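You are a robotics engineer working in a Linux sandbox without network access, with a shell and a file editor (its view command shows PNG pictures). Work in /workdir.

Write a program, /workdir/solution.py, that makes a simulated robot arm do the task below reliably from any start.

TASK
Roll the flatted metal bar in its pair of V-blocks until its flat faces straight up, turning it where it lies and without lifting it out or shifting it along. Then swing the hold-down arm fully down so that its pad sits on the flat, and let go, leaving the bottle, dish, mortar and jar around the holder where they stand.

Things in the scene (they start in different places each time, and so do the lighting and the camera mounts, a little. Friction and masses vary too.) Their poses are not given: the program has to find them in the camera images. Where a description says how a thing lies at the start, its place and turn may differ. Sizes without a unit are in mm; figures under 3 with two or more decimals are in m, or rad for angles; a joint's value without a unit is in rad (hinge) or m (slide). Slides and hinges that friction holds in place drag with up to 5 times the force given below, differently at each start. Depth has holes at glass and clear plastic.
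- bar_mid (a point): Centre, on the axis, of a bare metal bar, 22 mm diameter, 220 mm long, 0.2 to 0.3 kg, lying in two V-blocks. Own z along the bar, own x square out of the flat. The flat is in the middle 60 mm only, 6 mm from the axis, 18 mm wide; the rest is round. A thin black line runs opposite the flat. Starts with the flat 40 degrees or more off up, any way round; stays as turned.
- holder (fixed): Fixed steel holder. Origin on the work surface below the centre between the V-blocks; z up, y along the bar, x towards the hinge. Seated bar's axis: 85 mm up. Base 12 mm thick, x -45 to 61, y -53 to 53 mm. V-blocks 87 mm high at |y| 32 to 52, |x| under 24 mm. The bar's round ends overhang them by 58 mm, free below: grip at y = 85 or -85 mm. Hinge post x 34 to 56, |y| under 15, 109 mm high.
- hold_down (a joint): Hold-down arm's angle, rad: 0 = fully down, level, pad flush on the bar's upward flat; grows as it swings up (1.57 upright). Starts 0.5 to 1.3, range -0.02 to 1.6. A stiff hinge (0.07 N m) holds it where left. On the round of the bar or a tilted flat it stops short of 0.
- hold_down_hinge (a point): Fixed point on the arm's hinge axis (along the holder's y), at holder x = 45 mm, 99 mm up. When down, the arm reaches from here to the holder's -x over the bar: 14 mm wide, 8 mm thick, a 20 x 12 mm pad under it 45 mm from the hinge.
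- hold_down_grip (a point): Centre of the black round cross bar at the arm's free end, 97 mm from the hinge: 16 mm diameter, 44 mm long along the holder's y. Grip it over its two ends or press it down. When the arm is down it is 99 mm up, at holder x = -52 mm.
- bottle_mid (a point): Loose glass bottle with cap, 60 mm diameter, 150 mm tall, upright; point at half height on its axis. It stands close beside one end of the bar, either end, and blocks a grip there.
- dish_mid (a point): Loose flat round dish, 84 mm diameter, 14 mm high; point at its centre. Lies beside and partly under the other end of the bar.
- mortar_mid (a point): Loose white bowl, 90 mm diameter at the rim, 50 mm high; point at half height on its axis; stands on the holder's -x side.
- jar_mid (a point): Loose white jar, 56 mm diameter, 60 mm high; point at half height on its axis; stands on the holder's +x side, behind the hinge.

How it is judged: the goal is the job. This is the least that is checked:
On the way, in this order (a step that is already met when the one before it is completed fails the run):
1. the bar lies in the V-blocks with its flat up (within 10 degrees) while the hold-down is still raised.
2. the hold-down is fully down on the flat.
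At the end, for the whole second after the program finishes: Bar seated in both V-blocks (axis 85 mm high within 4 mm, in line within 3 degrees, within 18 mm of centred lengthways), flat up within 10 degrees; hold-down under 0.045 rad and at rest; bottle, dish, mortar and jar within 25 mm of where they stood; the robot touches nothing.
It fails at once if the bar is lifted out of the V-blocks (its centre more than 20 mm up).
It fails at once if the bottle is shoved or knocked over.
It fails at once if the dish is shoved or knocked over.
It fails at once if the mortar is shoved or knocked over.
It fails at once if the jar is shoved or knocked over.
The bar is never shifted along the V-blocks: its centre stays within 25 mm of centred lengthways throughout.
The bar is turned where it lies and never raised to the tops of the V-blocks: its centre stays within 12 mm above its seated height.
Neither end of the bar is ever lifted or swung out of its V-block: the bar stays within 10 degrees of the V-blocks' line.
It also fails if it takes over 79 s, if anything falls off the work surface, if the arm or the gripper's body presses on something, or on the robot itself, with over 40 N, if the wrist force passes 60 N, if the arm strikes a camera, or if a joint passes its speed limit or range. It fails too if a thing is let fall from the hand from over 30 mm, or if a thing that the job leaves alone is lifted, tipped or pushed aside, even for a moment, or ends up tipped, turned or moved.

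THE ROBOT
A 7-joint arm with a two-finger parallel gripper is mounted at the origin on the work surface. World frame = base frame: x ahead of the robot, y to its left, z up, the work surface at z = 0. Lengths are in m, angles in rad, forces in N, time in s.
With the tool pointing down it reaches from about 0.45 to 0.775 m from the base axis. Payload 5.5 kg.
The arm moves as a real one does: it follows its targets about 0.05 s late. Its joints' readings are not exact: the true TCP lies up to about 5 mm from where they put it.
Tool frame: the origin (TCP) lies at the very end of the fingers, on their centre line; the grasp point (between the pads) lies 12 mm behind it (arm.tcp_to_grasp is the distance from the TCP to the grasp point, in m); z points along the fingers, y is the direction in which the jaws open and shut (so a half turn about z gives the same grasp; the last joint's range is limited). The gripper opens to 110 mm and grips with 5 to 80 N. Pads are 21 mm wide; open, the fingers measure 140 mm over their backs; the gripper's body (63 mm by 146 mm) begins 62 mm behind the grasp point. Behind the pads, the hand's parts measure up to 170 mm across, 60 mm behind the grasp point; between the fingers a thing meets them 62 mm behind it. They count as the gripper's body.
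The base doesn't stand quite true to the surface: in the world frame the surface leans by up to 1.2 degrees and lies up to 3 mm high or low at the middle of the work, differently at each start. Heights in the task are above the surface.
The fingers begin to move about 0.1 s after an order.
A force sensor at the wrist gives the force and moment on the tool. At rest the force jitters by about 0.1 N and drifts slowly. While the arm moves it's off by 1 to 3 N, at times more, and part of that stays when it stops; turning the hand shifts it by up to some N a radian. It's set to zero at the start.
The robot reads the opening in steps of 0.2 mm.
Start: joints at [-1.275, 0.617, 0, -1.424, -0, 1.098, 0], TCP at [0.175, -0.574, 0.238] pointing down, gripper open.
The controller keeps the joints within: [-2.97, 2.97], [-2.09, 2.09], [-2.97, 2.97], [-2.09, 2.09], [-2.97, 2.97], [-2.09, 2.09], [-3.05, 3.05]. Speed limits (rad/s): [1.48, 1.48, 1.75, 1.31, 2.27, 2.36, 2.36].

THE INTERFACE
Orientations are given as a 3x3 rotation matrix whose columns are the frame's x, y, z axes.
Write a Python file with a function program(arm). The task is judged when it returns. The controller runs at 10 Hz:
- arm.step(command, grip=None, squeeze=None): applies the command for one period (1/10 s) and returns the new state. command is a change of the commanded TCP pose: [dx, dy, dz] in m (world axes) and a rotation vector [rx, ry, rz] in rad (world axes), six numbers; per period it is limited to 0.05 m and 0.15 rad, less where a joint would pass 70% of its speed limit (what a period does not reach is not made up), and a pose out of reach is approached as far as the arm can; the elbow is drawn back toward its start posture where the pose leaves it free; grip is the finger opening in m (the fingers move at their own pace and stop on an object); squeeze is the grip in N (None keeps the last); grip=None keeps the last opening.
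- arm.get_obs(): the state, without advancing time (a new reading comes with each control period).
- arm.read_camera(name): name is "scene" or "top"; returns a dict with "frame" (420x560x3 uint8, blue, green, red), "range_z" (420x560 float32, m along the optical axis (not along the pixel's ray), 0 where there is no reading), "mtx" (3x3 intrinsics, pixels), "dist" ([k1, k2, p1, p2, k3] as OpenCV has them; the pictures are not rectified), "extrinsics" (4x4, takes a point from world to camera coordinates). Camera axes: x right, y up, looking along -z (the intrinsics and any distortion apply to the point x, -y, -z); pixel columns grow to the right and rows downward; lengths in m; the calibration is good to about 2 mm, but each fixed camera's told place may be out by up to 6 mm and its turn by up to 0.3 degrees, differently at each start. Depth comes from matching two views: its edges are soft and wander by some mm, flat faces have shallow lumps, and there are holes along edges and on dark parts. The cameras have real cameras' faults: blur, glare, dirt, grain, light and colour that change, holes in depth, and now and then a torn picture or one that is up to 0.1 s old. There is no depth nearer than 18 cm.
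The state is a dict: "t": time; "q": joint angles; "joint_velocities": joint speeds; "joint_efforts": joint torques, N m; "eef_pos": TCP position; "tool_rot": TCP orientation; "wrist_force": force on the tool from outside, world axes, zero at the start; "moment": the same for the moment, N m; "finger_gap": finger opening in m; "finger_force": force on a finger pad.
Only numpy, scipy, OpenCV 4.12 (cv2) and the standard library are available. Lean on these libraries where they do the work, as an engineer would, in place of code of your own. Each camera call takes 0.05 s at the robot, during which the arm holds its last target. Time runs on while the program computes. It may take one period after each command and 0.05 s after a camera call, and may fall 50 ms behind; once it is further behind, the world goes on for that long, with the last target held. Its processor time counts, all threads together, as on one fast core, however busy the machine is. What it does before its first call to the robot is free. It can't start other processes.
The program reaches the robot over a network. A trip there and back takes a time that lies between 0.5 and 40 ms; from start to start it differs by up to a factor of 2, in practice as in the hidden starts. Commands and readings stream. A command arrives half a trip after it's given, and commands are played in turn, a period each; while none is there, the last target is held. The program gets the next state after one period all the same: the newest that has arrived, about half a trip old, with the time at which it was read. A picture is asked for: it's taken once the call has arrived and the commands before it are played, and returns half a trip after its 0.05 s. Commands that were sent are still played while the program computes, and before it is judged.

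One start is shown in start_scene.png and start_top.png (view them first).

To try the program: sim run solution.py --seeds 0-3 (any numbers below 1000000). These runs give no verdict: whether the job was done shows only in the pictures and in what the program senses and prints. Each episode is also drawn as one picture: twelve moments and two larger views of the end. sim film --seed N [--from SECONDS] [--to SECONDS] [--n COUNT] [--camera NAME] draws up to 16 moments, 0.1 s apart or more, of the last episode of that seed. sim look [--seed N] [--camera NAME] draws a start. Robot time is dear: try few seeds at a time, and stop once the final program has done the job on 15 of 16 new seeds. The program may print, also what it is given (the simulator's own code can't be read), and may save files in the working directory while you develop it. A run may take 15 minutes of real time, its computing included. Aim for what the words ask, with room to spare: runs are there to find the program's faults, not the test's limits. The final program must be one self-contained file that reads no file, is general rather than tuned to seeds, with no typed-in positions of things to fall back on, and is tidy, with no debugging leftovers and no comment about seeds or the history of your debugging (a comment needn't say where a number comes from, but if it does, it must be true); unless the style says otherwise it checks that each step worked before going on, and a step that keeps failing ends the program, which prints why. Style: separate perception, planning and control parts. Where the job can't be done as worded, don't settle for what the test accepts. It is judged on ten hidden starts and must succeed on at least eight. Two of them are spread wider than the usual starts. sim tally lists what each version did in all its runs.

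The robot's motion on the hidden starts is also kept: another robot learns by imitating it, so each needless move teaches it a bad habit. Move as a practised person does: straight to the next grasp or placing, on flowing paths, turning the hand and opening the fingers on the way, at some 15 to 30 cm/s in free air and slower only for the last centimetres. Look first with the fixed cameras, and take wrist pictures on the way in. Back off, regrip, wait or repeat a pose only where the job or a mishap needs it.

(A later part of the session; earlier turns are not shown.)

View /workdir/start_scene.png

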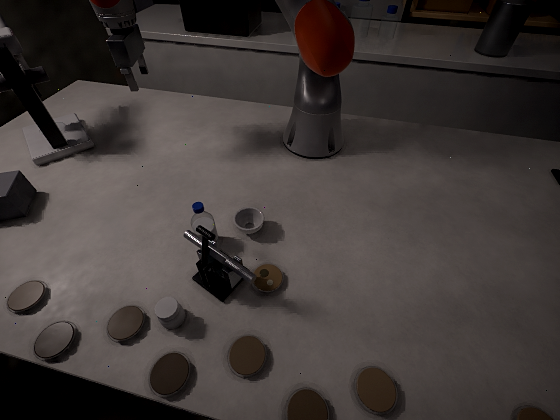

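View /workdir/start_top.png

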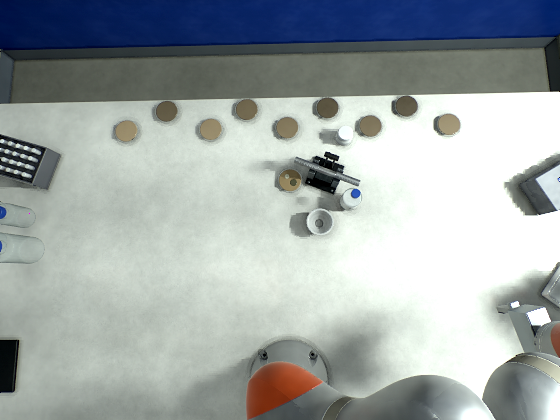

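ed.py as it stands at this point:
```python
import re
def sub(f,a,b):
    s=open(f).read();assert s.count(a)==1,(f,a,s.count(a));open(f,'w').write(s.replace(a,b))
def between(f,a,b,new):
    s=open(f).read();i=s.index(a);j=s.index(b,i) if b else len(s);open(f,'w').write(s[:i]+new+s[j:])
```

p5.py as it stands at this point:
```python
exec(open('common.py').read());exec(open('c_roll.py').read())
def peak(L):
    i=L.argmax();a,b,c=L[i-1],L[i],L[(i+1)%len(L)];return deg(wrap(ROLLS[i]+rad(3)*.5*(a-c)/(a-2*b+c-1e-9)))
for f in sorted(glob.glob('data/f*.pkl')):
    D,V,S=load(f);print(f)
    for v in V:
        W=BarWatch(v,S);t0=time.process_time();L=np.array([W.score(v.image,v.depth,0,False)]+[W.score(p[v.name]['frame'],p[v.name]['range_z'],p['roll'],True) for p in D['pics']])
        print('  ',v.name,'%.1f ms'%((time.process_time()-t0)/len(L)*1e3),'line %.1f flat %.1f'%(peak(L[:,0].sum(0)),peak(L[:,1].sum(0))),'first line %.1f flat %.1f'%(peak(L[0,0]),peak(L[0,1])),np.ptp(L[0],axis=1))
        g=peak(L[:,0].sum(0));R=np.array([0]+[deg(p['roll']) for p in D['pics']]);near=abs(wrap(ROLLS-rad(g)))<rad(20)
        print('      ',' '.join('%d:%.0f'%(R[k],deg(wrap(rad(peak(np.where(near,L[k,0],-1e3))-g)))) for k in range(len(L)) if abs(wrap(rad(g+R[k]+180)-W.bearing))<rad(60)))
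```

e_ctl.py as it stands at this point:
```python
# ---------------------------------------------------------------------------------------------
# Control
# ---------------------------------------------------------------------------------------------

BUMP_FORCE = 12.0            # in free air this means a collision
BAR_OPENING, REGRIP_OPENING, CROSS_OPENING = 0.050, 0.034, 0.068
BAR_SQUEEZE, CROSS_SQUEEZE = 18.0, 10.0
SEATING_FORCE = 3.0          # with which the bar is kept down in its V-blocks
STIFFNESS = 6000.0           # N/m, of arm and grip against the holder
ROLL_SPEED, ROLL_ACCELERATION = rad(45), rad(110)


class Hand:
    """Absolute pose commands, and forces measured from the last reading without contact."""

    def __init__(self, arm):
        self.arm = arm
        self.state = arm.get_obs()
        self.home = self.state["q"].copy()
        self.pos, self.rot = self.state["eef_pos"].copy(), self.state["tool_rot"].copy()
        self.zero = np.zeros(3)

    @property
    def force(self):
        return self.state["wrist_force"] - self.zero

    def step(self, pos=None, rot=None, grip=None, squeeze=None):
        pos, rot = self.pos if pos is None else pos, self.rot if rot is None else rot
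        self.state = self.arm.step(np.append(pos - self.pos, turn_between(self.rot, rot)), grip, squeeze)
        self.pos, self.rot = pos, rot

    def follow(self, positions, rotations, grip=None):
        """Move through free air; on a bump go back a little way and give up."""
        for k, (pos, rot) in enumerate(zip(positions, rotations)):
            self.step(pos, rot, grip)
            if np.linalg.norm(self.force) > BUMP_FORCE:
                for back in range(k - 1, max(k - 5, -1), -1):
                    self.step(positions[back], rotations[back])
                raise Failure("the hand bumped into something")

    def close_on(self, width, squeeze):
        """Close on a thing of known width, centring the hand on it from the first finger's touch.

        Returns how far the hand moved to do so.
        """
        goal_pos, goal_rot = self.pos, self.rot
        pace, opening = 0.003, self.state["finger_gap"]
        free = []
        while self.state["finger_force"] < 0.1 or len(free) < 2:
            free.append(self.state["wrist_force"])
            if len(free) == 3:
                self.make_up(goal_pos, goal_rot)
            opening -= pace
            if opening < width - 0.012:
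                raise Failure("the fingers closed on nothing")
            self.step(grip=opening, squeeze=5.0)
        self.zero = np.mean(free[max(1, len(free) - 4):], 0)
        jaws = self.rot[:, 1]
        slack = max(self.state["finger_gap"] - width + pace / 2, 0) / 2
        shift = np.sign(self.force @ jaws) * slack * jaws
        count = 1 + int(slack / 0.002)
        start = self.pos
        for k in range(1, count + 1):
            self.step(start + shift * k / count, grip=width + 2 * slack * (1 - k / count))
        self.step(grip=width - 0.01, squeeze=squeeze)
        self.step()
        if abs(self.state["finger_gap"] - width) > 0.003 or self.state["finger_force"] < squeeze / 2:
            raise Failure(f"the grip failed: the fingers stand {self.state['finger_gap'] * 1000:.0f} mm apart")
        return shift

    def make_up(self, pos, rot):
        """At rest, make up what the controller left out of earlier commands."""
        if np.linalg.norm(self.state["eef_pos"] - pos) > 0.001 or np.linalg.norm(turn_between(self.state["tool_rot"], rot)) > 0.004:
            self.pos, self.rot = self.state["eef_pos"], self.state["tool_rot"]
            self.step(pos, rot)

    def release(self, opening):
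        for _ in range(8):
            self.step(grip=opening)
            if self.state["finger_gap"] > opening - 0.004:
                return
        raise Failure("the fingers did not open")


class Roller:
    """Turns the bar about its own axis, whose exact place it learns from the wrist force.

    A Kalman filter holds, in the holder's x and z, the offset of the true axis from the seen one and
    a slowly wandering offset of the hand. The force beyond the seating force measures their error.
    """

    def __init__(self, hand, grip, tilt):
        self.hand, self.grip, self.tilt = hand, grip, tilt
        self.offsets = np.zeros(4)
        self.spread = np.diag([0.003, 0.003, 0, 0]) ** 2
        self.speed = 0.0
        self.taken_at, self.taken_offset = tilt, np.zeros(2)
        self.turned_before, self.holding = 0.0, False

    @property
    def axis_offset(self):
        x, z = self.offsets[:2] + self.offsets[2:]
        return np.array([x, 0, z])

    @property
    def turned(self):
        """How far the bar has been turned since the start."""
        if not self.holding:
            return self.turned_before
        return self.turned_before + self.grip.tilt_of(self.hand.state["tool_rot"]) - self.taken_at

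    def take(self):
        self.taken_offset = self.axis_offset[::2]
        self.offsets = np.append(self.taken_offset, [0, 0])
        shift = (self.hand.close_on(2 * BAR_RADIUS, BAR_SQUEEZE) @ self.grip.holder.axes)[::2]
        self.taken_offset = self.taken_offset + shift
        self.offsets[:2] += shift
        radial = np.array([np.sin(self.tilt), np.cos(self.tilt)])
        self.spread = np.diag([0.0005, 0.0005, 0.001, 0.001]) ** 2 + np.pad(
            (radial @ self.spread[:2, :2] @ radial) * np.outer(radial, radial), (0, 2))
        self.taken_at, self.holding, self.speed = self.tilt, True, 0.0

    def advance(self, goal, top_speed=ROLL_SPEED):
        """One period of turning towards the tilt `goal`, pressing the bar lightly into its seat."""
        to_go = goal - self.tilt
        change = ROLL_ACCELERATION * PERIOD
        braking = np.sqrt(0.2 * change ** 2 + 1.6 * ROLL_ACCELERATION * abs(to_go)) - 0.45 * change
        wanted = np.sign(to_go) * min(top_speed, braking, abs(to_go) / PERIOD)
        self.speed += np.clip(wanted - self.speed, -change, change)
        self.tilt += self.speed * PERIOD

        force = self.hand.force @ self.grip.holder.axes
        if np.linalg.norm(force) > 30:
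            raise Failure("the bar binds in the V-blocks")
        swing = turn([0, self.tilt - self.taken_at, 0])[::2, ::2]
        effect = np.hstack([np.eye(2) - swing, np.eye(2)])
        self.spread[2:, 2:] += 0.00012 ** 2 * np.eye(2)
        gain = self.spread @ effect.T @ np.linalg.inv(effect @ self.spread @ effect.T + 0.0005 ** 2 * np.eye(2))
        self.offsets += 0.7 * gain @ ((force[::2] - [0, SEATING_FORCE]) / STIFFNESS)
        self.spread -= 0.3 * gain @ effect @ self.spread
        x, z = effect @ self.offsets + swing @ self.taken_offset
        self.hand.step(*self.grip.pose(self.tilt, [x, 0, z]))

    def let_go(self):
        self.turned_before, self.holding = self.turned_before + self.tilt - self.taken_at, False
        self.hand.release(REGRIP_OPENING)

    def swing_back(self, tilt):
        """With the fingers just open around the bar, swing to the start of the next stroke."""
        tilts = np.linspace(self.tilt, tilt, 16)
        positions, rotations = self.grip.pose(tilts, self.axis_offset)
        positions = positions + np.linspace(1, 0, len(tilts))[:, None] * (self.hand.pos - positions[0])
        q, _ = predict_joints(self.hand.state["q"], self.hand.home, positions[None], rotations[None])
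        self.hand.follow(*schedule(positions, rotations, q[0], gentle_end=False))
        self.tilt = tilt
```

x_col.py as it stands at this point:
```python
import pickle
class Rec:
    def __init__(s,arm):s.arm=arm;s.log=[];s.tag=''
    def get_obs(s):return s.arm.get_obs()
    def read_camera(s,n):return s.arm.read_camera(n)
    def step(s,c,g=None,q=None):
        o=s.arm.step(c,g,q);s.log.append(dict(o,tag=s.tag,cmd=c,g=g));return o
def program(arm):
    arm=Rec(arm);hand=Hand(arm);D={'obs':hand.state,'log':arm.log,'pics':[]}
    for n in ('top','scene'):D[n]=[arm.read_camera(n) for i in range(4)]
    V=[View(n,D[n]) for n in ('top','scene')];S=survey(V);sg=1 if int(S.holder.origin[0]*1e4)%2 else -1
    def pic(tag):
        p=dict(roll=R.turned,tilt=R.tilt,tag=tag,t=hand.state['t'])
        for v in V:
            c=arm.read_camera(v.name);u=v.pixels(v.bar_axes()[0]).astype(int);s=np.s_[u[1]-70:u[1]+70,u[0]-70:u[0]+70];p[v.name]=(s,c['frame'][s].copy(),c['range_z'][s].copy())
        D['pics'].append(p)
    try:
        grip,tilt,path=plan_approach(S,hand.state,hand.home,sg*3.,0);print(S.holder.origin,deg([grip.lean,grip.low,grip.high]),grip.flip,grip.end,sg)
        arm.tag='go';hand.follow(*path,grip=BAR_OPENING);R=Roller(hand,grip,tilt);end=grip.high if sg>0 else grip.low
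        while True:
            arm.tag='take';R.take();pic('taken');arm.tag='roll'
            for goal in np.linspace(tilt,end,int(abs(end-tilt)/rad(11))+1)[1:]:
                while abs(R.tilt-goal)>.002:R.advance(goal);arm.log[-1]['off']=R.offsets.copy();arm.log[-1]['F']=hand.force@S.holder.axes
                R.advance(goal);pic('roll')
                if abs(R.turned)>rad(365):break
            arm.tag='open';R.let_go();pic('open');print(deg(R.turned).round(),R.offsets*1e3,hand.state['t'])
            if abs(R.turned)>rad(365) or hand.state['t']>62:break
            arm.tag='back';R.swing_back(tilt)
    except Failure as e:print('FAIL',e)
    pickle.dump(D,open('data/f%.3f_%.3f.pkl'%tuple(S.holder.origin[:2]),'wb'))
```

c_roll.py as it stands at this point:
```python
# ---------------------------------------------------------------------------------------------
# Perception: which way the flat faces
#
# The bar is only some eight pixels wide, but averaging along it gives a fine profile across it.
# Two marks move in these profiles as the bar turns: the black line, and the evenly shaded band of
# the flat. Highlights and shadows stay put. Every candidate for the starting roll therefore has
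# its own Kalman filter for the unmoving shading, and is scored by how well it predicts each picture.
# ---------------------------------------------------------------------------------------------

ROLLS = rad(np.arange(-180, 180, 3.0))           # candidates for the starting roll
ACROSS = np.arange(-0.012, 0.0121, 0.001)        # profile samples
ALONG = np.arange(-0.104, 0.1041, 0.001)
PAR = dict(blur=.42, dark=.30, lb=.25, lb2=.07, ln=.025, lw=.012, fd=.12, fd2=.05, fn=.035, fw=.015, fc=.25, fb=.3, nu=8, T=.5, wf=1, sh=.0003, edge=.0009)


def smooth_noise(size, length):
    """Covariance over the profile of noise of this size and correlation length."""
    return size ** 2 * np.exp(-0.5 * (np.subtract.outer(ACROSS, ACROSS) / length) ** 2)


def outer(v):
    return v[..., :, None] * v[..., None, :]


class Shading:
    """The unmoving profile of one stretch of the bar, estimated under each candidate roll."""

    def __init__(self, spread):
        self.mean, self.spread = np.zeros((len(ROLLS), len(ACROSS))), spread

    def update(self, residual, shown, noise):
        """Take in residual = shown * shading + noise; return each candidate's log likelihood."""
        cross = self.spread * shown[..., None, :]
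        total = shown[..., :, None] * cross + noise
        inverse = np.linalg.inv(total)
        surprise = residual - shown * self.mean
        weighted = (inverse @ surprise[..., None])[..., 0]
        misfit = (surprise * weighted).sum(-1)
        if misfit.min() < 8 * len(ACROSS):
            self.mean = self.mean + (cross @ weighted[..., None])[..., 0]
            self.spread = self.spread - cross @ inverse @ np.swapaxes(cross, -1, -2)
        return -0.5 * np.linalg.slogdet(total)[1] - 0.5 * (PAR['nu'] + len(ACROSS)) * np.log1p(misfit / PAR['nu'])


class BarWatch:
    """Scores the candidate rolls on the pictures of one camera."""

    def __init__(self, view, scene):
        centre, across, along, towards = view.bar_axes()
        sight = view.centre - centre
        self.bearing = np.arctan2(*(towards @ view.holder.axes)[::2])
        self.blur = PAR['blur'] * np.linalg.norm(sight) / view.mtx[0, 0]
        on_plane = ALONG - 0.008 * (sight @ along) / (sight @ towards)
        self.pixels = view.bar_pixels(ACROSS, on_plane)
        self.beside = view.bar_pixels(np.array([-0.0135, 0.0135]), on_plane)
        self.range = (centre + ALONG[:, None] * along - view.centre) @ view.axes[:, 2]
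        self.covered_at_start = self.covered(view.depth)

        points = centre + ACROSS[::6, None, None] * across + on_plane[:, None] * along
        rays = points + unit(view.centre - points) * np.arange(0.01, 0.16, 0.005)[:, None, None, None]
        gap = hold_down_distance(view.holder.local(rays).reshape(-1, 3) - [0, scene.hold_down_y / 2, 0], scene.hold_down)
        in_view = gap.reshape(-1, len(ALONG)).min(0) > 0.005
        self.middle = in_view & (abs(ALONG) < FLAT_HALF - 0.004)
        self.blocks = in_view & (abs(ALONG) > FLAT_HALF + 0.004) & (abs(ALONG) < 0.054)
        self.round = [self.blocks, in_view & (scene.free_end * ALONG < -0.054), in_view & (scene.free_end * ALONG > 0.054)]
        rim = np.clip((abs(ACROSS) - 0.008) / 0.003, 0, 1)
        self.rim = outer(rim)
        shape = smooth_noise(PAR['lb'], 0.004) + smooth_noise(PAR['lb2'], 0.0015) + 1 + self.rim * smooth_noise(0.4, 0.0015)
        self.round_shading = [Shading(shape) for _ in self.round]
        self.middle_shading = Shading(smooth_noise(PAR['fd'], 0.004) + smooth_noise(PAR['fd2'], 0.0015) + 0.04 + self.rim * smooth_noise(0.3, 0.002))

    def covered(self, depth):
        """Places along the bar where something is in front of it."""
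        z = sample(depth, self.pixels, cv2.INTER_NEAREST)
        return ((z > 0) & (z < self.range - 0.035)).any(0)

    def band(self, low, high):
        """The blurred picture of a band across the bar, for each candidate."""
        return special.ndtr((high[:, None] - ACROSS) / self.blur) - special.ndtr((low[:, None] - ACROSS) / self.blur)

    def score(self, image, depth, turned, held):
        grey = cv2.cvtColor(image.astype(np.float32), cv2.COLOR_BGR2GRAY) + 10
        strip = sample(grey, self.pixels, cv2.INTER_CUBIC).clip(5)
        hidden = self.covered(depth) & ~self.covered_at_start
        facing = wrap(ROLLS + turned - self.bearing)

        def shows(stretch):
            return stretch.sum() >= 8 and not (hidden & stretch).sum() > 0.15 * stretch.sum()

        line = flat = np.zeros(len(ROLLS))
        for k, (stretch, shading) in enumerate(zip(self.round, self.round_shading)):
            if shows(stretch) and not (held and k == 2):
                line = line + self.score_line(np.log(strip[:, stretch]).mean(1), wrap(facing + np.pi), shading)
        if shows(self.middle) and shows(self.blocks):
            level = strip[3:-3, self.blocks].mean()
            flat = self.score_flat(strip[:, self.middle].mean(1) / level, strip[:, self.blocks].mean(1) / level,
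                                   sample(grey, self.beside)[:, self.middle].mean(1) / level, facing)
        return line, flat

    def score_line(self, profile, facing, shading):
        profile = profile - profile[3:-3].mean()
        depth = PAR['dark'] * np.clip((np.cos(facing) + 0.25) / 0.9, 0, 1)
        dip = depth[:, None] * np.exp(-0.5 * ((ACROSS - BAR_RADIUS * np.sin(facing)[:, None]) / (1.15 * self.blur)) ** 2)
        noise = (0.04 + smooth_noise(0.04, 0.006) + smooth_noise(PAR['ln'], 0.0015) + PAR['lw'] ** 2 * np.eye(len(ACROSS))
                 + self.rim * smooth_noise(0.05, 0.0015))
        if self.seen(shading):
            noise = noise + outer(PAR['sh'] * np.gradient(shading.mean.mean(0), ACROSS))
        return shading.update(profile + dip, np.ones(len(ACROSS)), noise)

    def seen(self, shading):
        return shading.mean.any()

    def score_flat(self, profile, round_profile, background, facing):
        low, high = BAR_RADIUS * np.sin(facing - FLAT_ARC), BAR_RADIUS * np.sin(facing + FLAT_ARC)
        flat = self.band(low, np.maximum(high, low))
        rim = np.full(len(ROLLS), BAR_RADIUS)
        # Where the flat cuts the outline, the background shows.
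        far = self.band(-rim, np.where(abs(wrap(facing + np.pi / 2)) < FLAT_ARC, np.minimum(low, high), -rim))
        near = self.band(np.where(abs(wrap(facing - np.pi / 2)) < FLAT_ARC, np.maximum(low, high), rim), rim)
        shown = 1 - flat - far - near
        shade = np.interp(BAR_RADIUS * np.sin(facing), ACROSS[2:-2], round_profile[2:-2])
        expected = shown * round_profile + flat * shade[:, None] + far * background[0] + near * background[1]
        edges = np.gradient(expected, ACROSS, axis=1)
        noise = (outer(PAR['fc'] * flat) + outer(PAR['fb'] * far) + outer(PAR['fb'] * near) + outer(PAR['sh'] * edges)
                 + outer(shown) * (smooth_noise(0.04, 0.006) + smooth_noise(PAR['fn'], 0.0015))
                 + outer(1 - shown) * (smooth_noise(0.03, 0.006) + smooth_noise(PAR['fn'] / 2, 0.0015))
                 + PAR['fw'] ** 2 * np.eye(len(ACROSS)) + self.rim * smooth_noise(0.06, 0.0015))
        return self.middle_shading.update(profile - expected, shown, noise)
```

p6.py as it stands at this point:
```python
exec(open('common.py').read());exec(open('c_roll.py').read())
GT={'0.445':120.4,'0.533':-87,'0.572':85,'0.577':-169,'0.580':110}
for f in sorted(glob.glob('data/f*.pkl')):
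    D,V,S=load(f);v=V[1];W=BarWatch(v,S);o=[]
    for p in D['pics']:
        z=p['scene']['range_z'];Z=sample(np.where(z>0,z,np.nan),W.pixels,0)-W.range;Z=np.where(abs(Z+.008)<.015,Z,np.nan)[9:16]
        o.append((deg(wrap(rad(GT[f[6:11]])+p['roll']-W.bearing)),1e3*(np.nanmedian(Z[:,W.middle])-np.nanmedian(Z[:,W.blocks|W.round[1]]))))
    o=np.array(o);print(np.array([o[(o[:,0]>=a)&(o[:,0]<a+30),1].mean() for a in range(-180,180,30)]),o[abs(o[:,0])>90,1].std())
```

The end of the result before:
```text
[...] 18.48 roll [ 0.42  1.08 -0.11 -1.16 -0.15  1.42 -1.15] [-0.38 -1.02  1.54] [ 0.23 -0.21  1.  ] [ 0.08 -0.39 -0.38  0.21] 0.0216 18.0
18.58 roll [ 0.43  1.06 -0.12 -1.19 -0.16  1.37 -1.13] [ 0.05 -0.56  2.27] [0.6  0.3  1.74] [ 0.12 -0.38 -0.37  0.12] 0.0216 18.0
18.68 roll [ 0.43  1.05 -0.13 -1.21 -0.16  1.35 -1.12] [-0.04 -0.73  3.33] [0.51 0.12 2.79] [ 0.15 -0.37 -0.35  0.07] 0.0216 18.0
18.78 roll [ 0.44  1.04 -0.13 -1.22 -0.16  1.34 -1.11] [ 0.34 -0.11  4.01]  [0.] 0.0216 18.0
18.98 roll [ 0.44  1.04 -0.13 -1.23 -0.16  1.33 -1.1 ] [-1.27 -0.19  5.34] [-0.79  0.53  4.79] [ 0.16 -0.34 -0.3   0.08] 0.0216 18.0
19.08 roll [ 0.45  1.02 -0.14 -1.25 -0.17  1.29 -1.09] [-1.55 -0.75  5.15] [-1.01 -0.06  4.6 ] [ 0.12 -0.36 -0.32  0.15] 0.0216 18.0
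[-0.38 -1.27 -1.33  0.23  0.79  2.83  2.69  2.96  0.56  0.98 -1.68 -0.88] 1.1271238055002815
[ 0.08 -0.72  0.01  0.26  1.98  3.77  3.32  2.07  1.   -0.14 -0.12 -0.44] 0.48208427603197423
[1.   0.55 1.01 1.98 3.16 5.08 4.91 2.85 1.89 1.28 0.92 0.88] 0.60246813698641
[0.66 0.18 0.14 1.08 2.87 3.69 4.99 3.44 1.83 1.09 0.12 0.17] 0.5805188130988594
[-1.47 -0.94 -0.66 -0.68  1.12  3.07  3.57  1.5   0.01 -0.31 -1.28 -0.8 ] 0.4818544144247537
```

```bash
cd /workdir; python3 - <<'E'
from ed import *
sub('e_ctl.py','''self.state["finger_force"] < 0.1 or''','''self.state["finger_force"] < 0.22 or''')
sub('e_ctl.py','''        slack = max(self.state["finger_gap"] - width + pace / 2, 0) / 2
''','''        gave_way = pace / 3 if self.state["finger_force"] < 2 else 0.0
        slack = max(self.state["finger_gap"] - width + gave_way, 0) / 2
''')
sub('x_col.py',"if abs(R.turned)>rad(365):break","if abs(R.turned)>rad(345):break")
sub('x_col.py',"if abs(R.turned)>rad(365) or","if abs(R.turned)>rad(345) or")
E
cat a_head.py b_perc.py d_plan.py e_ctl.py x_col.py > col.py; sim run col.py --seeds 0-0;  sim run col.py --seeds 10-11; python3 p5.py | grep -v '^      '; python3 p4.py >/dev/null 2>&1; python3 -c "
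import cv2;a=cv2.imread('v.png');cv2.imwrite('v.png',cv2.resize(a,None,fx=.7,fy=.6))"
```

View /workdir/v.png

```text
seed 0: ran (43.56 s, 0.28 s of it while the program computed)
  peaks (forces smoothed over 0.04 s; joint_speed as a share of its limit): {'wrist_N': 4.58, 'joint_speed': 0.55}
  printed:
    [ 0.47891058 -0.00282557  0.00782519] [ 35. -55.  45.] -1 1 1
    100.0 [-2.8350765  -6.83609161 -0.09832547 -0.41671209] 13.7333
    200.0 [-2.54463042 -6.62030034 -0.35509255 -0.49571267] 24.2833
    300.0 [-2.47838671 -6.53148498 -0.36669685 -0.60890543] 34.825
    356.0 [-2.43762507 -6.53054234 -0.42697281 -0.654931  ] 42.1583
seed 0 drawn, picture: /workdir/pics/film_17_0.png
1 run
seed 10: ran (44.15 s, 0.31 s of it while the program computed)
  peaks (forces smoothed over 0.04 s; joint_speed as a share of its limit): {'wrist_N': 7.14, 'joint_speed': 0.53}
  printed:
    [ 0.51088108 -0.1585238   0.00246019] [ 45. -55.  55.] -1 -1 -1
    -110.0 [ 3.47894329 -2.45552905 -0.50424319  0.71689093] 14.2583
    -220.0 [ 3.23107654 -2.19341694 -0.40628099  0.47868117] 25.8917
    -330.0 [ 3.14245502 -2.13287932 -0.28404023  0.41744569] 37.5333
    -352.0 [ 3.27778861 -2.33440861  0.09218405 -0.36252539] 42.75
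seed 11: ran (41.74 s, 0.33 s of it while the program computed)
  peaks (forces smoothed over 0.04 s; joint_speed as a share of its limit): {'wrist_N': 4.52, 'joint_speed': 0.55}
  printed:
    [ 0.60160792 -0.0729567  -0.00197641] [ 45. -35.  55.] 1 -1 -1
    -90.0 [ 4.0438464  -0.26911243  0.24817751 -0.35648199] 12.0917
    -180.0 [ 4.26348852 -0.41225645  0.01402748  0.01428118] 21.8417
    -270.0 [ 4.6050982  -0.83386459 -0.35085216  0.4817771 ] 31.4917
    -349.0 [ 4.58199091 -0.85841155 -0.27061617  0.30941556] 40.3333
seed 10 drawn, picture: /workdir/pics/film_19_10.png
seed 11 drawn, picture: /workdir/pics/film_19_11.png
2 run
data/f0.445_0.030.pkl
   top 2.7 ms line 120.5 flat -180.0 first line 120.9 flat -180.0 [28.34  0.  ]
   scene 6.8 ms line 120.2 flat 124.0 first line 162.7 flat 119.4 [28.5  50.62]
data/f0.479_-0.003.pkl
   top 2.3 ms line 43.7 flat -180.0 first line -137.1 flat -180.0 [27.21  0.  ]
   scene 7.2 ms line 45.7 flat 49.8 first line -111.4 flat 46.6 [28.46 47.77]
data/f0.511_-0.159.pkl
   top 2.7 ms line 136.9 flat -180.0 first line 136.7 flat -180.0 [37.36  0.  ]
   scene 5.5 ms line 139.0 flat 140.3 first line -133.3 flat 105.0 [23.84 64.69]
data/f0.533_0.047.pkl
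   top 2.4 ms line -87.2 flat -180.0 first line 125.9 flat -180.0 [25.95  0.  ]
   scene 5.3 ms line -86.9 flat -87.6 first line -89.0 flat 119.9 [37.21 55.85]
data/f0.572_0.034.pkl
   top 9.2 ms line 85.4 flat 86.0 first line 117.8 flat 86.1 [23.46 51.59]
   scene 3.8 ms line 83.9 flat 86.1 first line -131.5 flat 83.0 [32.24 35.16]
data/f0.577_0.192.pkl
   top 9.8 ms line -166.4 flat -167.9 first line 119.6 flat -109.6 [27.91 58.74]
   scene 4.1 ms line -172.0 flat -171.3 first line -172.6 flat 95.5 [26.66 66.34]
data/f0.580_0.065.pkl
   top 9.3 ms line 111.4 flat 110.6 first line -138.6 flat 115.4 [30.42 49.11]
   scene 4.1 ms line 108.5 flat 110.5 first line -135.2 flat 103.4 [33.47 49.69]
data/f0.602_-0.073.pkl
   top 2.6 ms line -175.2 flat -180.0 first line -175.5 flat -180.0 [36.17  0.  ]
   scene 8.2 ms line 179.6 flat -177.2 first line 179.6 flat 115.0 [32.6  61.59]
```

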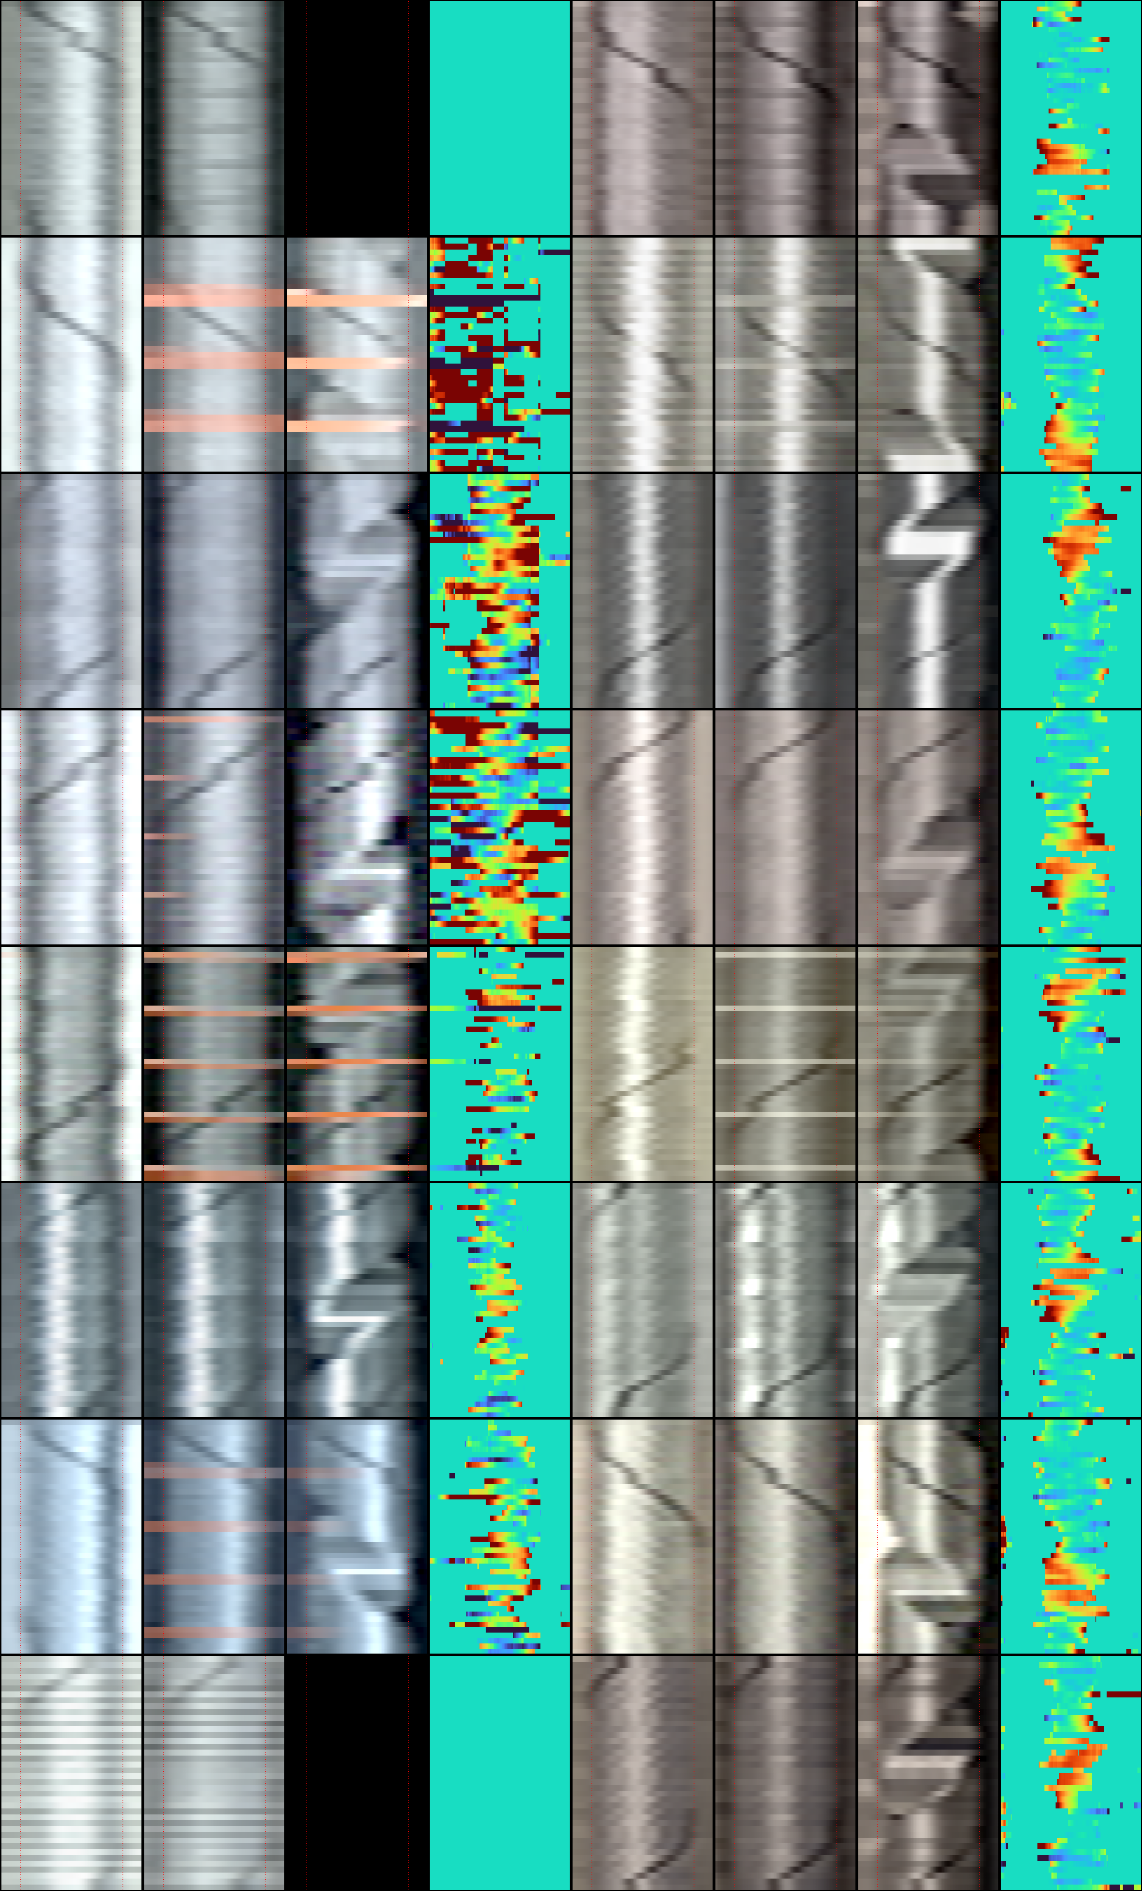

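```bash
cd /workdir; python3 - <<'E'
from ed import *
f='c_roll.py'
sub(f,"PAR = dict(","PAR = dict(wl=.5, wd=1, nm=.12, ns=.15, rs=.4, rw=.003, fr=.3, fl=.004, ll=.004, ll2=.0015, fu=.03, lr=.05, frn=.06, bl=1.15, ")
sub(f,"T=.5, wf=1","wf=.5")
between(f,"        rim = np.clip((abs(ACROSS)","    def covered",'''        self.is_scene = view.name == "scene"
        self.reset()

    def reset(self):
        rim = np.clip((abs(ACROSS) - BAR_RADIUS) / PAR['rw'] + 1, 0, 1)
        self.rim = outer(rim)
        shape = smooth_noise(PAR['lb'], PAR['ll']) + smooth_noise(PAR['lb2'], PAR['ll2']) + 1 + self.rim * smooth_noise(PAR['rs'], 0.0015)
        self.round_shading = [Shading(shape) for _ in self.round]
        under = np.clip((BAR_RADIUS * np.sin(rad(55) - self.bearing) - ACROSS) / -0.004 + 0.5, 0, 1)
        self.middle_shading = Shading(smooth_noise(PAR['fd'], PAR['fl']) + smooth_noise(PAR['fd2'], 0.0015) + 0.04 + self.rim * smooth_noise(PAR['fr'], 0.002) + outer(under) * smooth_noise(PAR['ns'], 0.003))
        self.middle_shading.mean -= PAR['nm'] * under
        self.recess = Shading(np.array([[0.001 ** 2]]))
        self.blur = PAR['blur'] * self.pixel

''')
sub(f,"self.blur = PAR['blur'] * np.linalg.norm(sight)","self.pixel = np.linalg.norm(sight)")
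sub(f,"np.zeros((len(ROLLS), len(ACROSS))), spread","np.zeros((len(ROLLS), len(spread))), spread")
sub(f,"8 * len(ACROSS):","8 * shown.shape[-1]:")
sub(f,"(PAR['nu'] + len(ACROSS))","(PAR['nu'] + shown.shape[-1])")
between(f,"    def score(self","    def score_line",'''    def measure(self, image, depth, held):
        grey = cv2.cvtColor(image.astype(np.float32), cv2.COLOR_BGR2GRAY) + 10
        strip = sample(grey, self.pixels, cv2.INTER_CUBIC).clip(5)
        hidden = self.covered(depth) & ~self.covered_at_start

        def shows(stretch):
            return stretch.sum() >= 8 and not (hidden & stretch).sum() > 0.15 * stretch.sum()

        lines = [np.log(strip[:, stretch]).mean(1) if shows(stretch) and not (held and k == 2) else None for k, stretch in enumerate(self.round)]
        flat = recess = None
        if shows(self.middle) and shows(self.blocks):
            level = strip[3:-3, self.blocks].mean()
            flat = (strip[:, self.middle].mean(1) / level, strip[:, self.blocks].mean(1) / level, sample(grey, self.beside)[:, self.middle].mean(1) / level)
            z = sample(depth, self.pixels[abs(ACROSS) < 0.0035], cv2.INTER_NEAREST) - self.range
            good = abs(z + 0.008) < 0.015
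            if self.is_scene and (good & self.middle).sum() > 30:
                recess = np.median(z[good & self.middle]) - np.median(z[good & (self.blocks | self.round[1])])
        return lines, flat, recess

    def score(self, m, turned):
        facing = wrap(ROLLS + turned - self.bearing)
        total = np.zeros(len(ROLLS))
        for profile, shading in zip(m[0], self.round_shading):
            if profile is not None:
                total += PAR['wl'] * self.score_line(profile, wrap(facing + np.pi), shading)
        if m[1] is not None:
            total += PAR['wf'] * self.score_flat(*m[1], facing)
        if m[2] is not None:
            total += PAR['wd'] * self.recess.update(m[2] - 0.0038 * np.exp(-0.5 * (facing[:, None] / rad(40)) ** 2), np.ones(1), np.array([[0.0008 ** 2]]))
        return total

''')
sub(f,"(1.15 * self.blur)","(PAR['bl'] * self.blur)")
sub(f,"self.rim * smooth_noise(0.05, 0.0015))","self.rim * smooth_noise(PAR['lr'], 0.0015))")
sub(f,"smooth_noise(0.03, 0.006)","smooth_noise(PAR['fu'], 0.006)")
sub(f,"self.rim * smooth_noise(0.06, 0.0015))","self.rim * smooth_noise(PAR['frn'], 0.0015))")
E
cat > tune.py <<'E'
exec(open('common.py').read());exec(open('c_roll.py').read())
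import multiprocessing as mp,json,os
GT={'0.445':121,'0.479':45.5,'0.511':138.3,'0.533':-87,'0.572':85,'0.577':-169.5,'0.580':110,'0.602':-177.5}
RUNS=[]
for f in sorted(glob.glob('data/f*.pkl')):
    D,V,S=load(f);W=[BarWatch(v,S) for v in V];g=rad(GT[f[6:11]])
    fr=[(wrap(g+p['roll']),[w.measure(p[v.name]['frame'],p[v.name]['range_z'],True) for w,v in zip(W,V)]) for p in D['pics'] if p['tag']=='roll']
    st=(g,[w.measure(v.image,v.depth,False) for w,v in zip(W,V)]);A=np.array([x[0] for x in fr]);eps=[]
    for s in [st]+[x for x in fr if abs(x[0])>rad(38)][::2]:
        n=int(np.ceil(abs(s[0])/rad(24)));eps.append([s]+[fr[np.argmin(abs(wrap(A-a)))] for a in np.linspace(s[0],0,n+1)[1:]])
    RUNS.append((f,W,eps))
def est(L):
    p=np.exp(L-L.max());p/=p.sum();m=ROLLS[ndimage.gaussian_filter1d(p,1.5,mode='wrap').argmax()];d=wrap(ROLLS-m);k=abs(d)<rad(20);mu=(p*d)[k].sum()/p[k].sum()
    return wrap(m+mu),np.sqrt((p*(d-mu)**2)[k].sum()/p[k].sum()),p[k].sum(),p
def run(a):
    i,par=a;PAR.update(par);f,W,eps=RUNS[i];out=[]
    for ep in eps:
        for w in W:w.reset()
        L=np.zeros(len(ROLLS));g=ep[0][0];L[abs(ROLLS)<rad(33)]=-20;r=[]
        for th,ms in ep:
            L=L+sum(w.score(m,wrap(th-g)) for w,m in zip(W,ms));e,s,c,p=est(L);d=wrap(ROLLS-g)
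            r.append((deg(wrap(e-g)),deg(s),c,-np.log((p*np.exp(-.5*(d/rad(12 if len(r)==0 else 5))**2)).sum()+1e-3)))
        out.append((deg(g),np.array(r)))
    return out
def ev(par,show=False):
    R=pool.map(run,[(i,par) for i in range(len(RUNS))],1);E=[e for r in R for e in r]
    J=np.mean([r[0,3]+r[1,3]+2*r[-1,3] for g,r in E])
    if show:
        for (f,_,_),rr in zip(RUNS,R):print(f[5:11],' '.join('%d[%.0f/%.1f>%.0f>%.0f]'%(g,r[0,0],r[0,2],r[1,0],r[-1,0]) for g,r in rr))
        e0=np.array([r[0,0] for g,r in E]);e1=np.array([r[1,0] for g,r in E]);ef=np.array([r[-1,0] for g,r in E])
        print('J',J,'first ok',(abs(e0)<20).mean(),'second ok',(abs(e1)<10).mean(),'final rms',ef.std(),'max',abs(ef).max(),'claimed',np.mean([r[-1,1] for g,r in E]),len(E))
    return J
pool=mp.Pool(4);par=dict(PAR)
if os.path.exists('par.json'):par.update(json.load(open('par.json')))
t0=time.time();best=ev(par,True);print(time.time()-t0,flush=True)
for rnd in range(int(sys.argv[1])):
    for k in par:
        if k=='edge':continue
        st=1.15 if k in('blur','dark','bl','ll2') else 1.45
        for m in (st,1/st):
            moved=False
            while True:
                q=dict(par);q[k]*=m;J=ev(q)
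                if J<best-.012:best,par,moved=J,q,True
                else:break
            if moved:break
    print(rnd,best,{k:float('%.3g'%v) for k,v in par.items()},flush=True);json.dump(par,open('par.json','w'))
if int(sys.argv[1]):ev(par,True)
E
export OMP_NUM_THREADS=1 OPENBLAS_NUM_THREADS=1; python3 tune.py 2
```

```text
f0.445 121[-1/1.0>-0>0] 132[-1/1.0>1>-1] 156[-2/1.0>-1>2] -179[-1/1.0>-1>-1] -155[-1/1.0>-0>-1] -131[0/1.0>1>0] -107[1/1.0>1>2] -83[-2/1.0>-3>-2] -59[-8/0.8>-2>-4] 48[-0/0.8>1>-4] 72[8/1.0>8>7] 96[4/1.0>8>9] 120[1/1.0>2>3]
f0.479 45[1/1.0>-0>-0] 56[12/1.0>10>0] 78[4/1.0>4>2] 101[-156/0.7>5>1] 123[-1/1.0>0>-0] 145[-7/0.8>-5>-1] 167[-0/1.0>-2>-2] -170[-3/1.0>-4>-1] -147[-2/0.9>0>1] -125[2/1.0>2>3] -103[2/1.0>2>1] -81[2/0.6>4>2] -58[-177/0.5>0>-2] 41[1/1.0>1>0]
f0.511 138[-2/1.0>-1>-0] 127[1/0.7>0>-1] 105[1/0.8>-0>-3] 83[6/1.0>11>-0] 61[11/1.0>9>-3] 39[2/1.0>-1>-4] -59[-66/0.4>-5>-3] -81[-172/0.3>-2>-4] -103[-150/0.3>2>-4] -125[2/1.0>3>0] -147[3/0.9>2>1] -169[-0/1.0>0>-1] 168[1/1.0>-1>-0] 146[-3/1.0>-2>-2]
f0.533 -87[-1/0.9>-0>-0] -98[0/1.0>1>-0] -122[3/1.0>3>3] -146[2/1.0>2>2] -170[1/1.0>2>2] 166[-3/1.0>-3>-1] 142[-4/1.0>-4>-1] 118[-3/0.9>-2>1] 94[1/1.0>5>4] 71[6/1.0>6>4] 47[-5/1.0>-1>-0] -59[5/0.5>-4>-3] -83[-4/0.9>-1>-3]
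f0.572 85[-1/1.0>4>4] 73[1/1.0>5>3] 51[7/1.0>6>5] -38[-18/0.8>-5>-6] -61[-9/0.9>-9>-5] -83[-10/0.8>-8>-6] -106[1/1.0>-1>-2] -128[-1/1.0>-0>-0] -151[-2/1.0>-2>-2] -173[-4/1.0>-3>-0] 163[1/1.0>1>1] 141[-2/1.0>-1>-0] 118[1/1.0>-0>1] 96[2/1.0>1>3] 73[2/1.0>6>4]
f0.577 -169[-2/1.0>-1>-2] 179[-1/1.0>1>1] 156[76/0.4>3>2] 134[-3/0.9>-2>1] 111[2/0.9>-2>-1] 89[1/1.0>-1>1] 66[-1/1.0>0>-1] 44[2/1.0>1>1] -57[-6/1.0>-6>-4] -79[-7/1.0>-7>-5] -102[-4/1.0>-4>-3] -124[-1/1.0>-2>-1] -147[-0/1.0>-0>-0] -169[-0/0.6>1>-1]
f0.580 110[-3/0.6>-4>4] 121[3/0.7>2>5] 143[-1/1.0>0>0] 166[-2/1.0>-1>-1] -171[-3/1.0>-0>-2] -148[1/1.0>2>-1] -126[0/1.0>0>0] -103[-1/1.0>-2>-1] -81[-2/0.8>-2>-3] -58[-2/1.0>-2>-2] 42[9/1.0>8>8] 64[5/1.0>8>7] 87[3/1.0>6>8] 110[3/0.8>1>7]
f0.602 -177[-1/1.0>0>0] 171[-0/1.0>1>2] 148[1/0.9>1>1] 126[2/0.8>1>3] 103[-1/0.7>-2>2] 81[-2/0.9>3>3] 58[4/1.0>4>4] -42[-2/1.0>-6>-3] -65[-23/0.7>-16>-3] -87[-8/0.6>-9>-5] -110[0/0.6>-1>-1] -132[-1/1.0>-0>0] -155[-1/1.0>1>-1]
J 0.9400814015103707 first ok 0.9363636363636364 second ok 0.9727272727272728 final rms 2.9826877722352574 max 9.473624106208696 claimed 0.7724930362595521 110
1.1031773090362549
0 0.6050940809736274 {'wl': 0.5, 'wd': 2.1, 'nm': 0.12, 'ns': 0.15, 'rs': 0.4, 'rw': 0.003, 'fr': 0.3, 'fl': 0.004, 'll': 0.004, 'll2': 0.0015, 'fu': 0.03, 'lr': 0.05, 'frn': 0.06, 'bl': 1.0, 'blur': 0.483, 'dark': 0.345, 'lb': 0.25, 'lb2': 0.0483, 'ln': 0.025, 'lw': 0.012, 'fd': 0.12, 'fd2': 0.05, 'fn': 0.035, 'fw': 0.0663, 'fc': 0.25, 'fb': 0.143, 'nu': 8.0, 'wf': 0.725, 'sh': 0.000207, 'edge': 0.0009}
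1 0.5924237694715083 {'wl': 0.5, 'wd': 2.1, 'nm': 0.12, 'ns': 0.15, 'rs': 0.4, 'rw': 0.00207, 'fr': 0.3, 'fl': 0.004, 'll': 0.004, 'll2': 0.0015, 'fu': 0.03, 'lr': 0.05, 'frn': 0.06, 'bl': 1.0, 'blur': 0.483, 'dark': 0.345, 'lb': 0.25, 'lb2': 0.0483, 'ln': 0.025, 'lw': 0.012, 'fd': 0.12, 'fd2': 0.05, 'fn': 0.035, 'fw': 0.0663, 'fc': 0.25, 'fb': 0.143, 'nu': 8.0, 'wf': 0.725, 'sh': 0.000207, 'edge': 0.0009}
f0.445 121[-0/1.0>-0>1] 132[-1/1.0>-0>-0] 156[-2/1.0>-1>2] -179[-1/1.0>-1>-1] -155[-1/1.0>1>-1] -131[0/1.0>1>2] -107[1/1.0>1>2] -83[-2/1.0>-2>-1] -59[-4/0.7>-2>-4] 48[-1/1.0>2>-3] 72[8/1.0>7>5] 96[2/1.0>7>8] 120[2/1.0>2>3]
f0.479 45[-2/1.0>-2>-1] 56[10/0.8>2>1] 78[3/1.0>3>2] 101[0/1.0>2>1] 123[-1/1.0>0>-0] 145[-7/1.0>-5>-1] 167[0/1.0>-2>-2] -170[-3/1.0>-3>-1] -147[-2/1.0>-1>1] -125[2/1.0>3>3] -103[2/1.0>2>3] -81[4/0.8>5>3] -58[4/0.7>2>0] 41[1/1.0>0>1]
f0.511 138[-1/1.0>-3>-0] 127[1/0.9>-1>-1] 105[1/1.0>-3>-3] 83[1/1.0>3>1] 61[11/1.0>5>3] 39[-0/1.0>1>-1] -59[10/0.5>-5>-3] -81[36/0.5>1>-3] -103[-31/0.4>2>-3] -125[2/1.0>3>2] -147[3/1.0>3>1] -169[-0/1.0>1>2] 168[0/1.0>-1>-0] 146[-3/1.0>-2>-2]
f0.533 -87[0/1.0>0>0] -98[0/1.0>0>-0] -122[3/1.0>3>3] -146[2/1.0>2>2] -170[1/1.0>2>2] 166[-4/1.0>-4>-1] 142[-4/1.0>-4>-1] 118[-3/1.0>-2>-1] 94[-2/1.0>3>1] 71[6/1.0>5>4] 47[-6/1.0>-2>0] -59[8/0.9>-4>-1] -83[-2/1.0>1>-1]
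f0.572 85[-4/1.0>-0>2] 73[-1/1.0>0>1] 51[3/1.0>3>2] -38[-9/1.0>-5>-6] -61[-0/1.0>-2>-4] -83[-5/1.0>-4>-5] -106[1/1.0>1>0] -128[-0/1.0>-0>-0] -151[-2/1.0>-2>-2] -173[-4/1.0>-3>-0] 163[1/1.0>1>1] 141[-2/1.0>-2>-0] 118[1/1.0>-2>1] 96[-2/1.0>-1>3] 73[1/1.0>1>2]
f0.577 -169[-1/1.0>-1>-1] 179[-1/1.0>1>1] 156[-63/0.7>2>2] 134[-3/1.0>-2>1] 111[2/1.0>-3>-1] 89[-2/1.0>-1>1] 66[-2/1.0>-1>-1] 44[1/1.0>1>1] -57[-7/1.0>-4>-3] -79[-3/1.0>-6>-2] -102[-3/1.0>-3>-3] -124[-1/1.0>-1>-1] -147[-0/1.0>0>0] -169[0/0.8>1>-1]
f0.580 110[-2/0.8>-3>2] 121[2/1.0>1>3] 143[-1/1.0>0>0] 166[-2/1.0>-1>-1] -171[-3/1.0>-1>-1] -148[2/1.0>2>-1] -126[0/1.0>0>0] -103[-1/1.0>-1>-1] -81[-3/1.0>-2>-3] -58[-1/1.0>-1>-1] 42[8/1.0>8>6] 64[3/1.0>7>5] 87[1/1.0>2>5] 110[6/1.0>-2>6]
f0.602 -177[-0/1.0>0>0] 171[-0/1.0>1>-0] 148[1/0.6>1>1] 126[3/0.9>1>3] 103[-3/0.9>-4>0] 81[-2/1.0>3>1] 58[3/1.0>4>2] -42[-3/0.9>-6>2] -65[7/0.7>7>6] -87[-5/0.8>0>3] -110[0/1.0>-1>-0] -132[-1/1.0>-0>1] -155[-1/1.0>1>-1]
J 0.5924237694715083 first ok 0.9727272727272728 second ok 1.0 final rms 2.354767644244035 max 7.788616069868743 claimed 0.7105026538075017 110
```

```bash
cd /workdir; sed -i "s/facing - FLAT_ARC/facing - PAR['arc']/; s/facing + FLAT_ARC/facing + PAR['arc']/; s/< FLAT_ARC/< PAR['arc']/; s/PAR = dict(/PAR = dict(arc=.93, rl=.011, /; s/ACROSS - BAR_RADIUS \* np.sin(facing)\[/ACROSS - PAR['rl'] * np.sin(facing)[/" c_roll.py; sed -i "s/        st=1.15 if/        st=1.03 if k in('arc','rl') else 1.15 if/; s/best-.012/best-.006/; s/12 if len(r)==0 else 5/12 if len(r)==0 else 4/" tune.py; python3 -c "
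import json;p=json.load(open('par.json'));p.update(fw=.035,wd=1.5);json.dump(p,open('par.json','w'))"; export OMP_NUM_THREADS=1 OPENBLAS_NUM_THREADS=1; python3 tune.py 2 | tail -12
```

```text
0.9671289920806885
0 0.6500024336730627 {'arc': 0.93, 'rl': 0.011, 'wl': 0.725, 'wd': 1.5, 'nm': 0.12, 'ns': 0.15, 'rs': 0.276, 'rw': 0.00207, 'fr': 0.3, 'fl': 0.00276, 'll': 0.004, 'll2': 0.0013, 'fu': 0.03, 'lr': 0.05, 'frn': 0.06, 'bl': 1.0, 'blur': 0.483, 'dark': 0.345, 'lb': 0.25, 'lb2': 0.0483, 'ln': 0.025, 'lw': 0.012, 'fd': 0.0828, 'fd2': 0.05, 'fn': 0.035, 'fw': 0.0241, 'fc': 0.25, 'fb': 0.143, 'nu': 16.8, 'wf': 0.725, 'sh': 0.000207, 'edge': 0.0009}
1 0.6157811729763673 {'arc': 0.93, 'rl': 0.011, 'wl': 0.725, 'wd': 3.15, 'nm': 0.12, 'ns': 0.103, 'rs': 0.276, 'rw': 0.00207, 'fr': 0.3, 'fl': 0.00276, 'll': 0.004, 'll2': 0.0013, 'fu': 0.03, 'lr': 0.05, 'frn': 0.06, 'bl': 1.0, 'blur': 0.483, 'dark': 0.345, 'lb': 0.25, 'lb2': 0.0483, 'ln': 0.025, 'lw': 0.012, 'fd': 0.0828, 'fd2': 0.05, 'fn': 0.0508, 'fw': 0.0166, 'fc': 0.25, 'fb': 0.143, 'nu': 16.8, 'wf': 0.725, 'sh': 0.000207, 'edge': 0.0009}
f0.445 121[1/1.0>-1>-1] 132[-1/1.0>-1>-1] 156[-2/1.0>-1>-1] -179[-1/1.0>-1>-1] -155[-1/1.0>-1>-1] -131[1/1.0>2>-1] -107[2/1.0>2>2] -83[-2/1.0>-1>-1] -59[-2/0.8>-4>-4] 48[2/1.0>4>-1] 72[4/1.0>4>2] 96[-2/1.0>4>5] 120[4/1.0>2>2]
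f0.479 45[-3/1.0>-4>-1] 56[8/1.0>5>3] 78[-0/1.0>1>1] 101[-1/0.8>1>1] 123[-0/1.0>-1>-0] 145[-7/1.0>-5>-2] 167[0/1.0>-3>-2] -170[-3/1.0>-4>-1] -147[-2/1.0>1>1] -125[3/1.0>3>3] -103[2/1.0>2>3] -81[5/0.9>5>6] -58[11/0.6>5>1] 41[-0/1.0>-2>1]
f0.511 138[-2/1.0>-3>-1] 127[1/1.0>-1>-1] 105[-2/0.8>-3>-3] 83[-1/1.0>7>0] 61[8/1.0>5>2] 39[-2/1.0>-1>-1] -59[-67/0.3>-4>-0] -81[8/0.6>1>1] -103[-31/0.5>2>-0] -125[2/1.0>3>3] -147[2/1.0>3>1] -169[-1/1.0>0>2] 168[1/1.0>-1>-0] 146[-3/1.0>-2>-2]
f0.533 -87[0/1.0>0>0] -98[0/1.0>0>-0] -122[3/1.0>3>3] -146[2/1.0>2>2] -170[1/1.0>2>2] 166[-4/1.0>-4>-3] 142[-4/1.0>-4>-1] 118[-3/1.0>-4>-2] 94[-4/1.0>1>1] 71[2/1.0>1>2] 47[-3/1.0>-1>2] -59[11/0.9>-1>1] -83[-2/1.0>0>0]
f0.572 85[-6/1.0>-0>-1] 73[-4/1.0>1>0] 51[3/1.0>1>-0] -38[-4/1.0>-0>-1] -61[-4/1.0>-3>-2] -83[-7/1.0>-6>-4] -106[1/1.0>1>1] -128[-0/1.0>-0>-0] -151[-2/1.0>-2>-2] -173[-4/1.0>-3>-0] 163[1/1.0>1>1] 141[-3/1.0>-3>-0] 118[-1/1.0>-3>-2] 96[-2/1.0>-3>-0] 73[-2/1.0>2>1]
f0.577 -169[-2/1.0>-1>-2] 179[-1/1.0>1>1] 156[-66/0.6>2>-1] 134[-3/1.0>-2>-2] 111[3/1.0>-2>-1] 89[0/1.0>-2>-2] 66[-4/1.0>-4>-2] 44[-2/1.0>-2>-2] -57[-4/1.0>-2>1] -79[-2/1.0>-5>0] -102[-3/1.0>-3>-3] -124[-1/1.0>-1>-1] -147[0/1.0>0>0] -169[-1/1.0>1>-1]
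f0.580 110[-2/0.6>-5>2] 121[3/1.0>-1>2] 143[-2/1.0>0>0] 166[-2/1.0>-1>-1] -171[-3/1.0>-0>-2] -148[2/1.0>2>-1] -126[0/1.0>0>0] -103[-1/1.0>-1>-1] -81[-3/1.0>-0>-3] -58[1/1.0>-1>-2] 42[6/1.0>5>3] 64[1/1.0>4>3] 87[0/1.0>2>3] 110[9/1.0>0>4]
f0.602 -177[-2/1.0>0>0] 171[-0/1.0>-0>-0] 148[0/1.0>1>1] 126[2/0.9>-0>-0] 103[-6/1.0>-5>-2] 81[-1/1.0>-0>-0] 58[-1/1.0>0>-2] -42[1/1.0>-3>-1] -65[7/0.8>6>5] -87[-5/1.0>3>1] -110[-0/1.0>-1>-1] -132[-1/1.0>-1>0] -155[-1/1.0>-1>-1]
J 0.6157811729763673 first ok 0.9727272727272728 second ok 1.0 final rms 1.8210496469177122 max 5.537664364177263 claimed 0.6109114572318322 110
```

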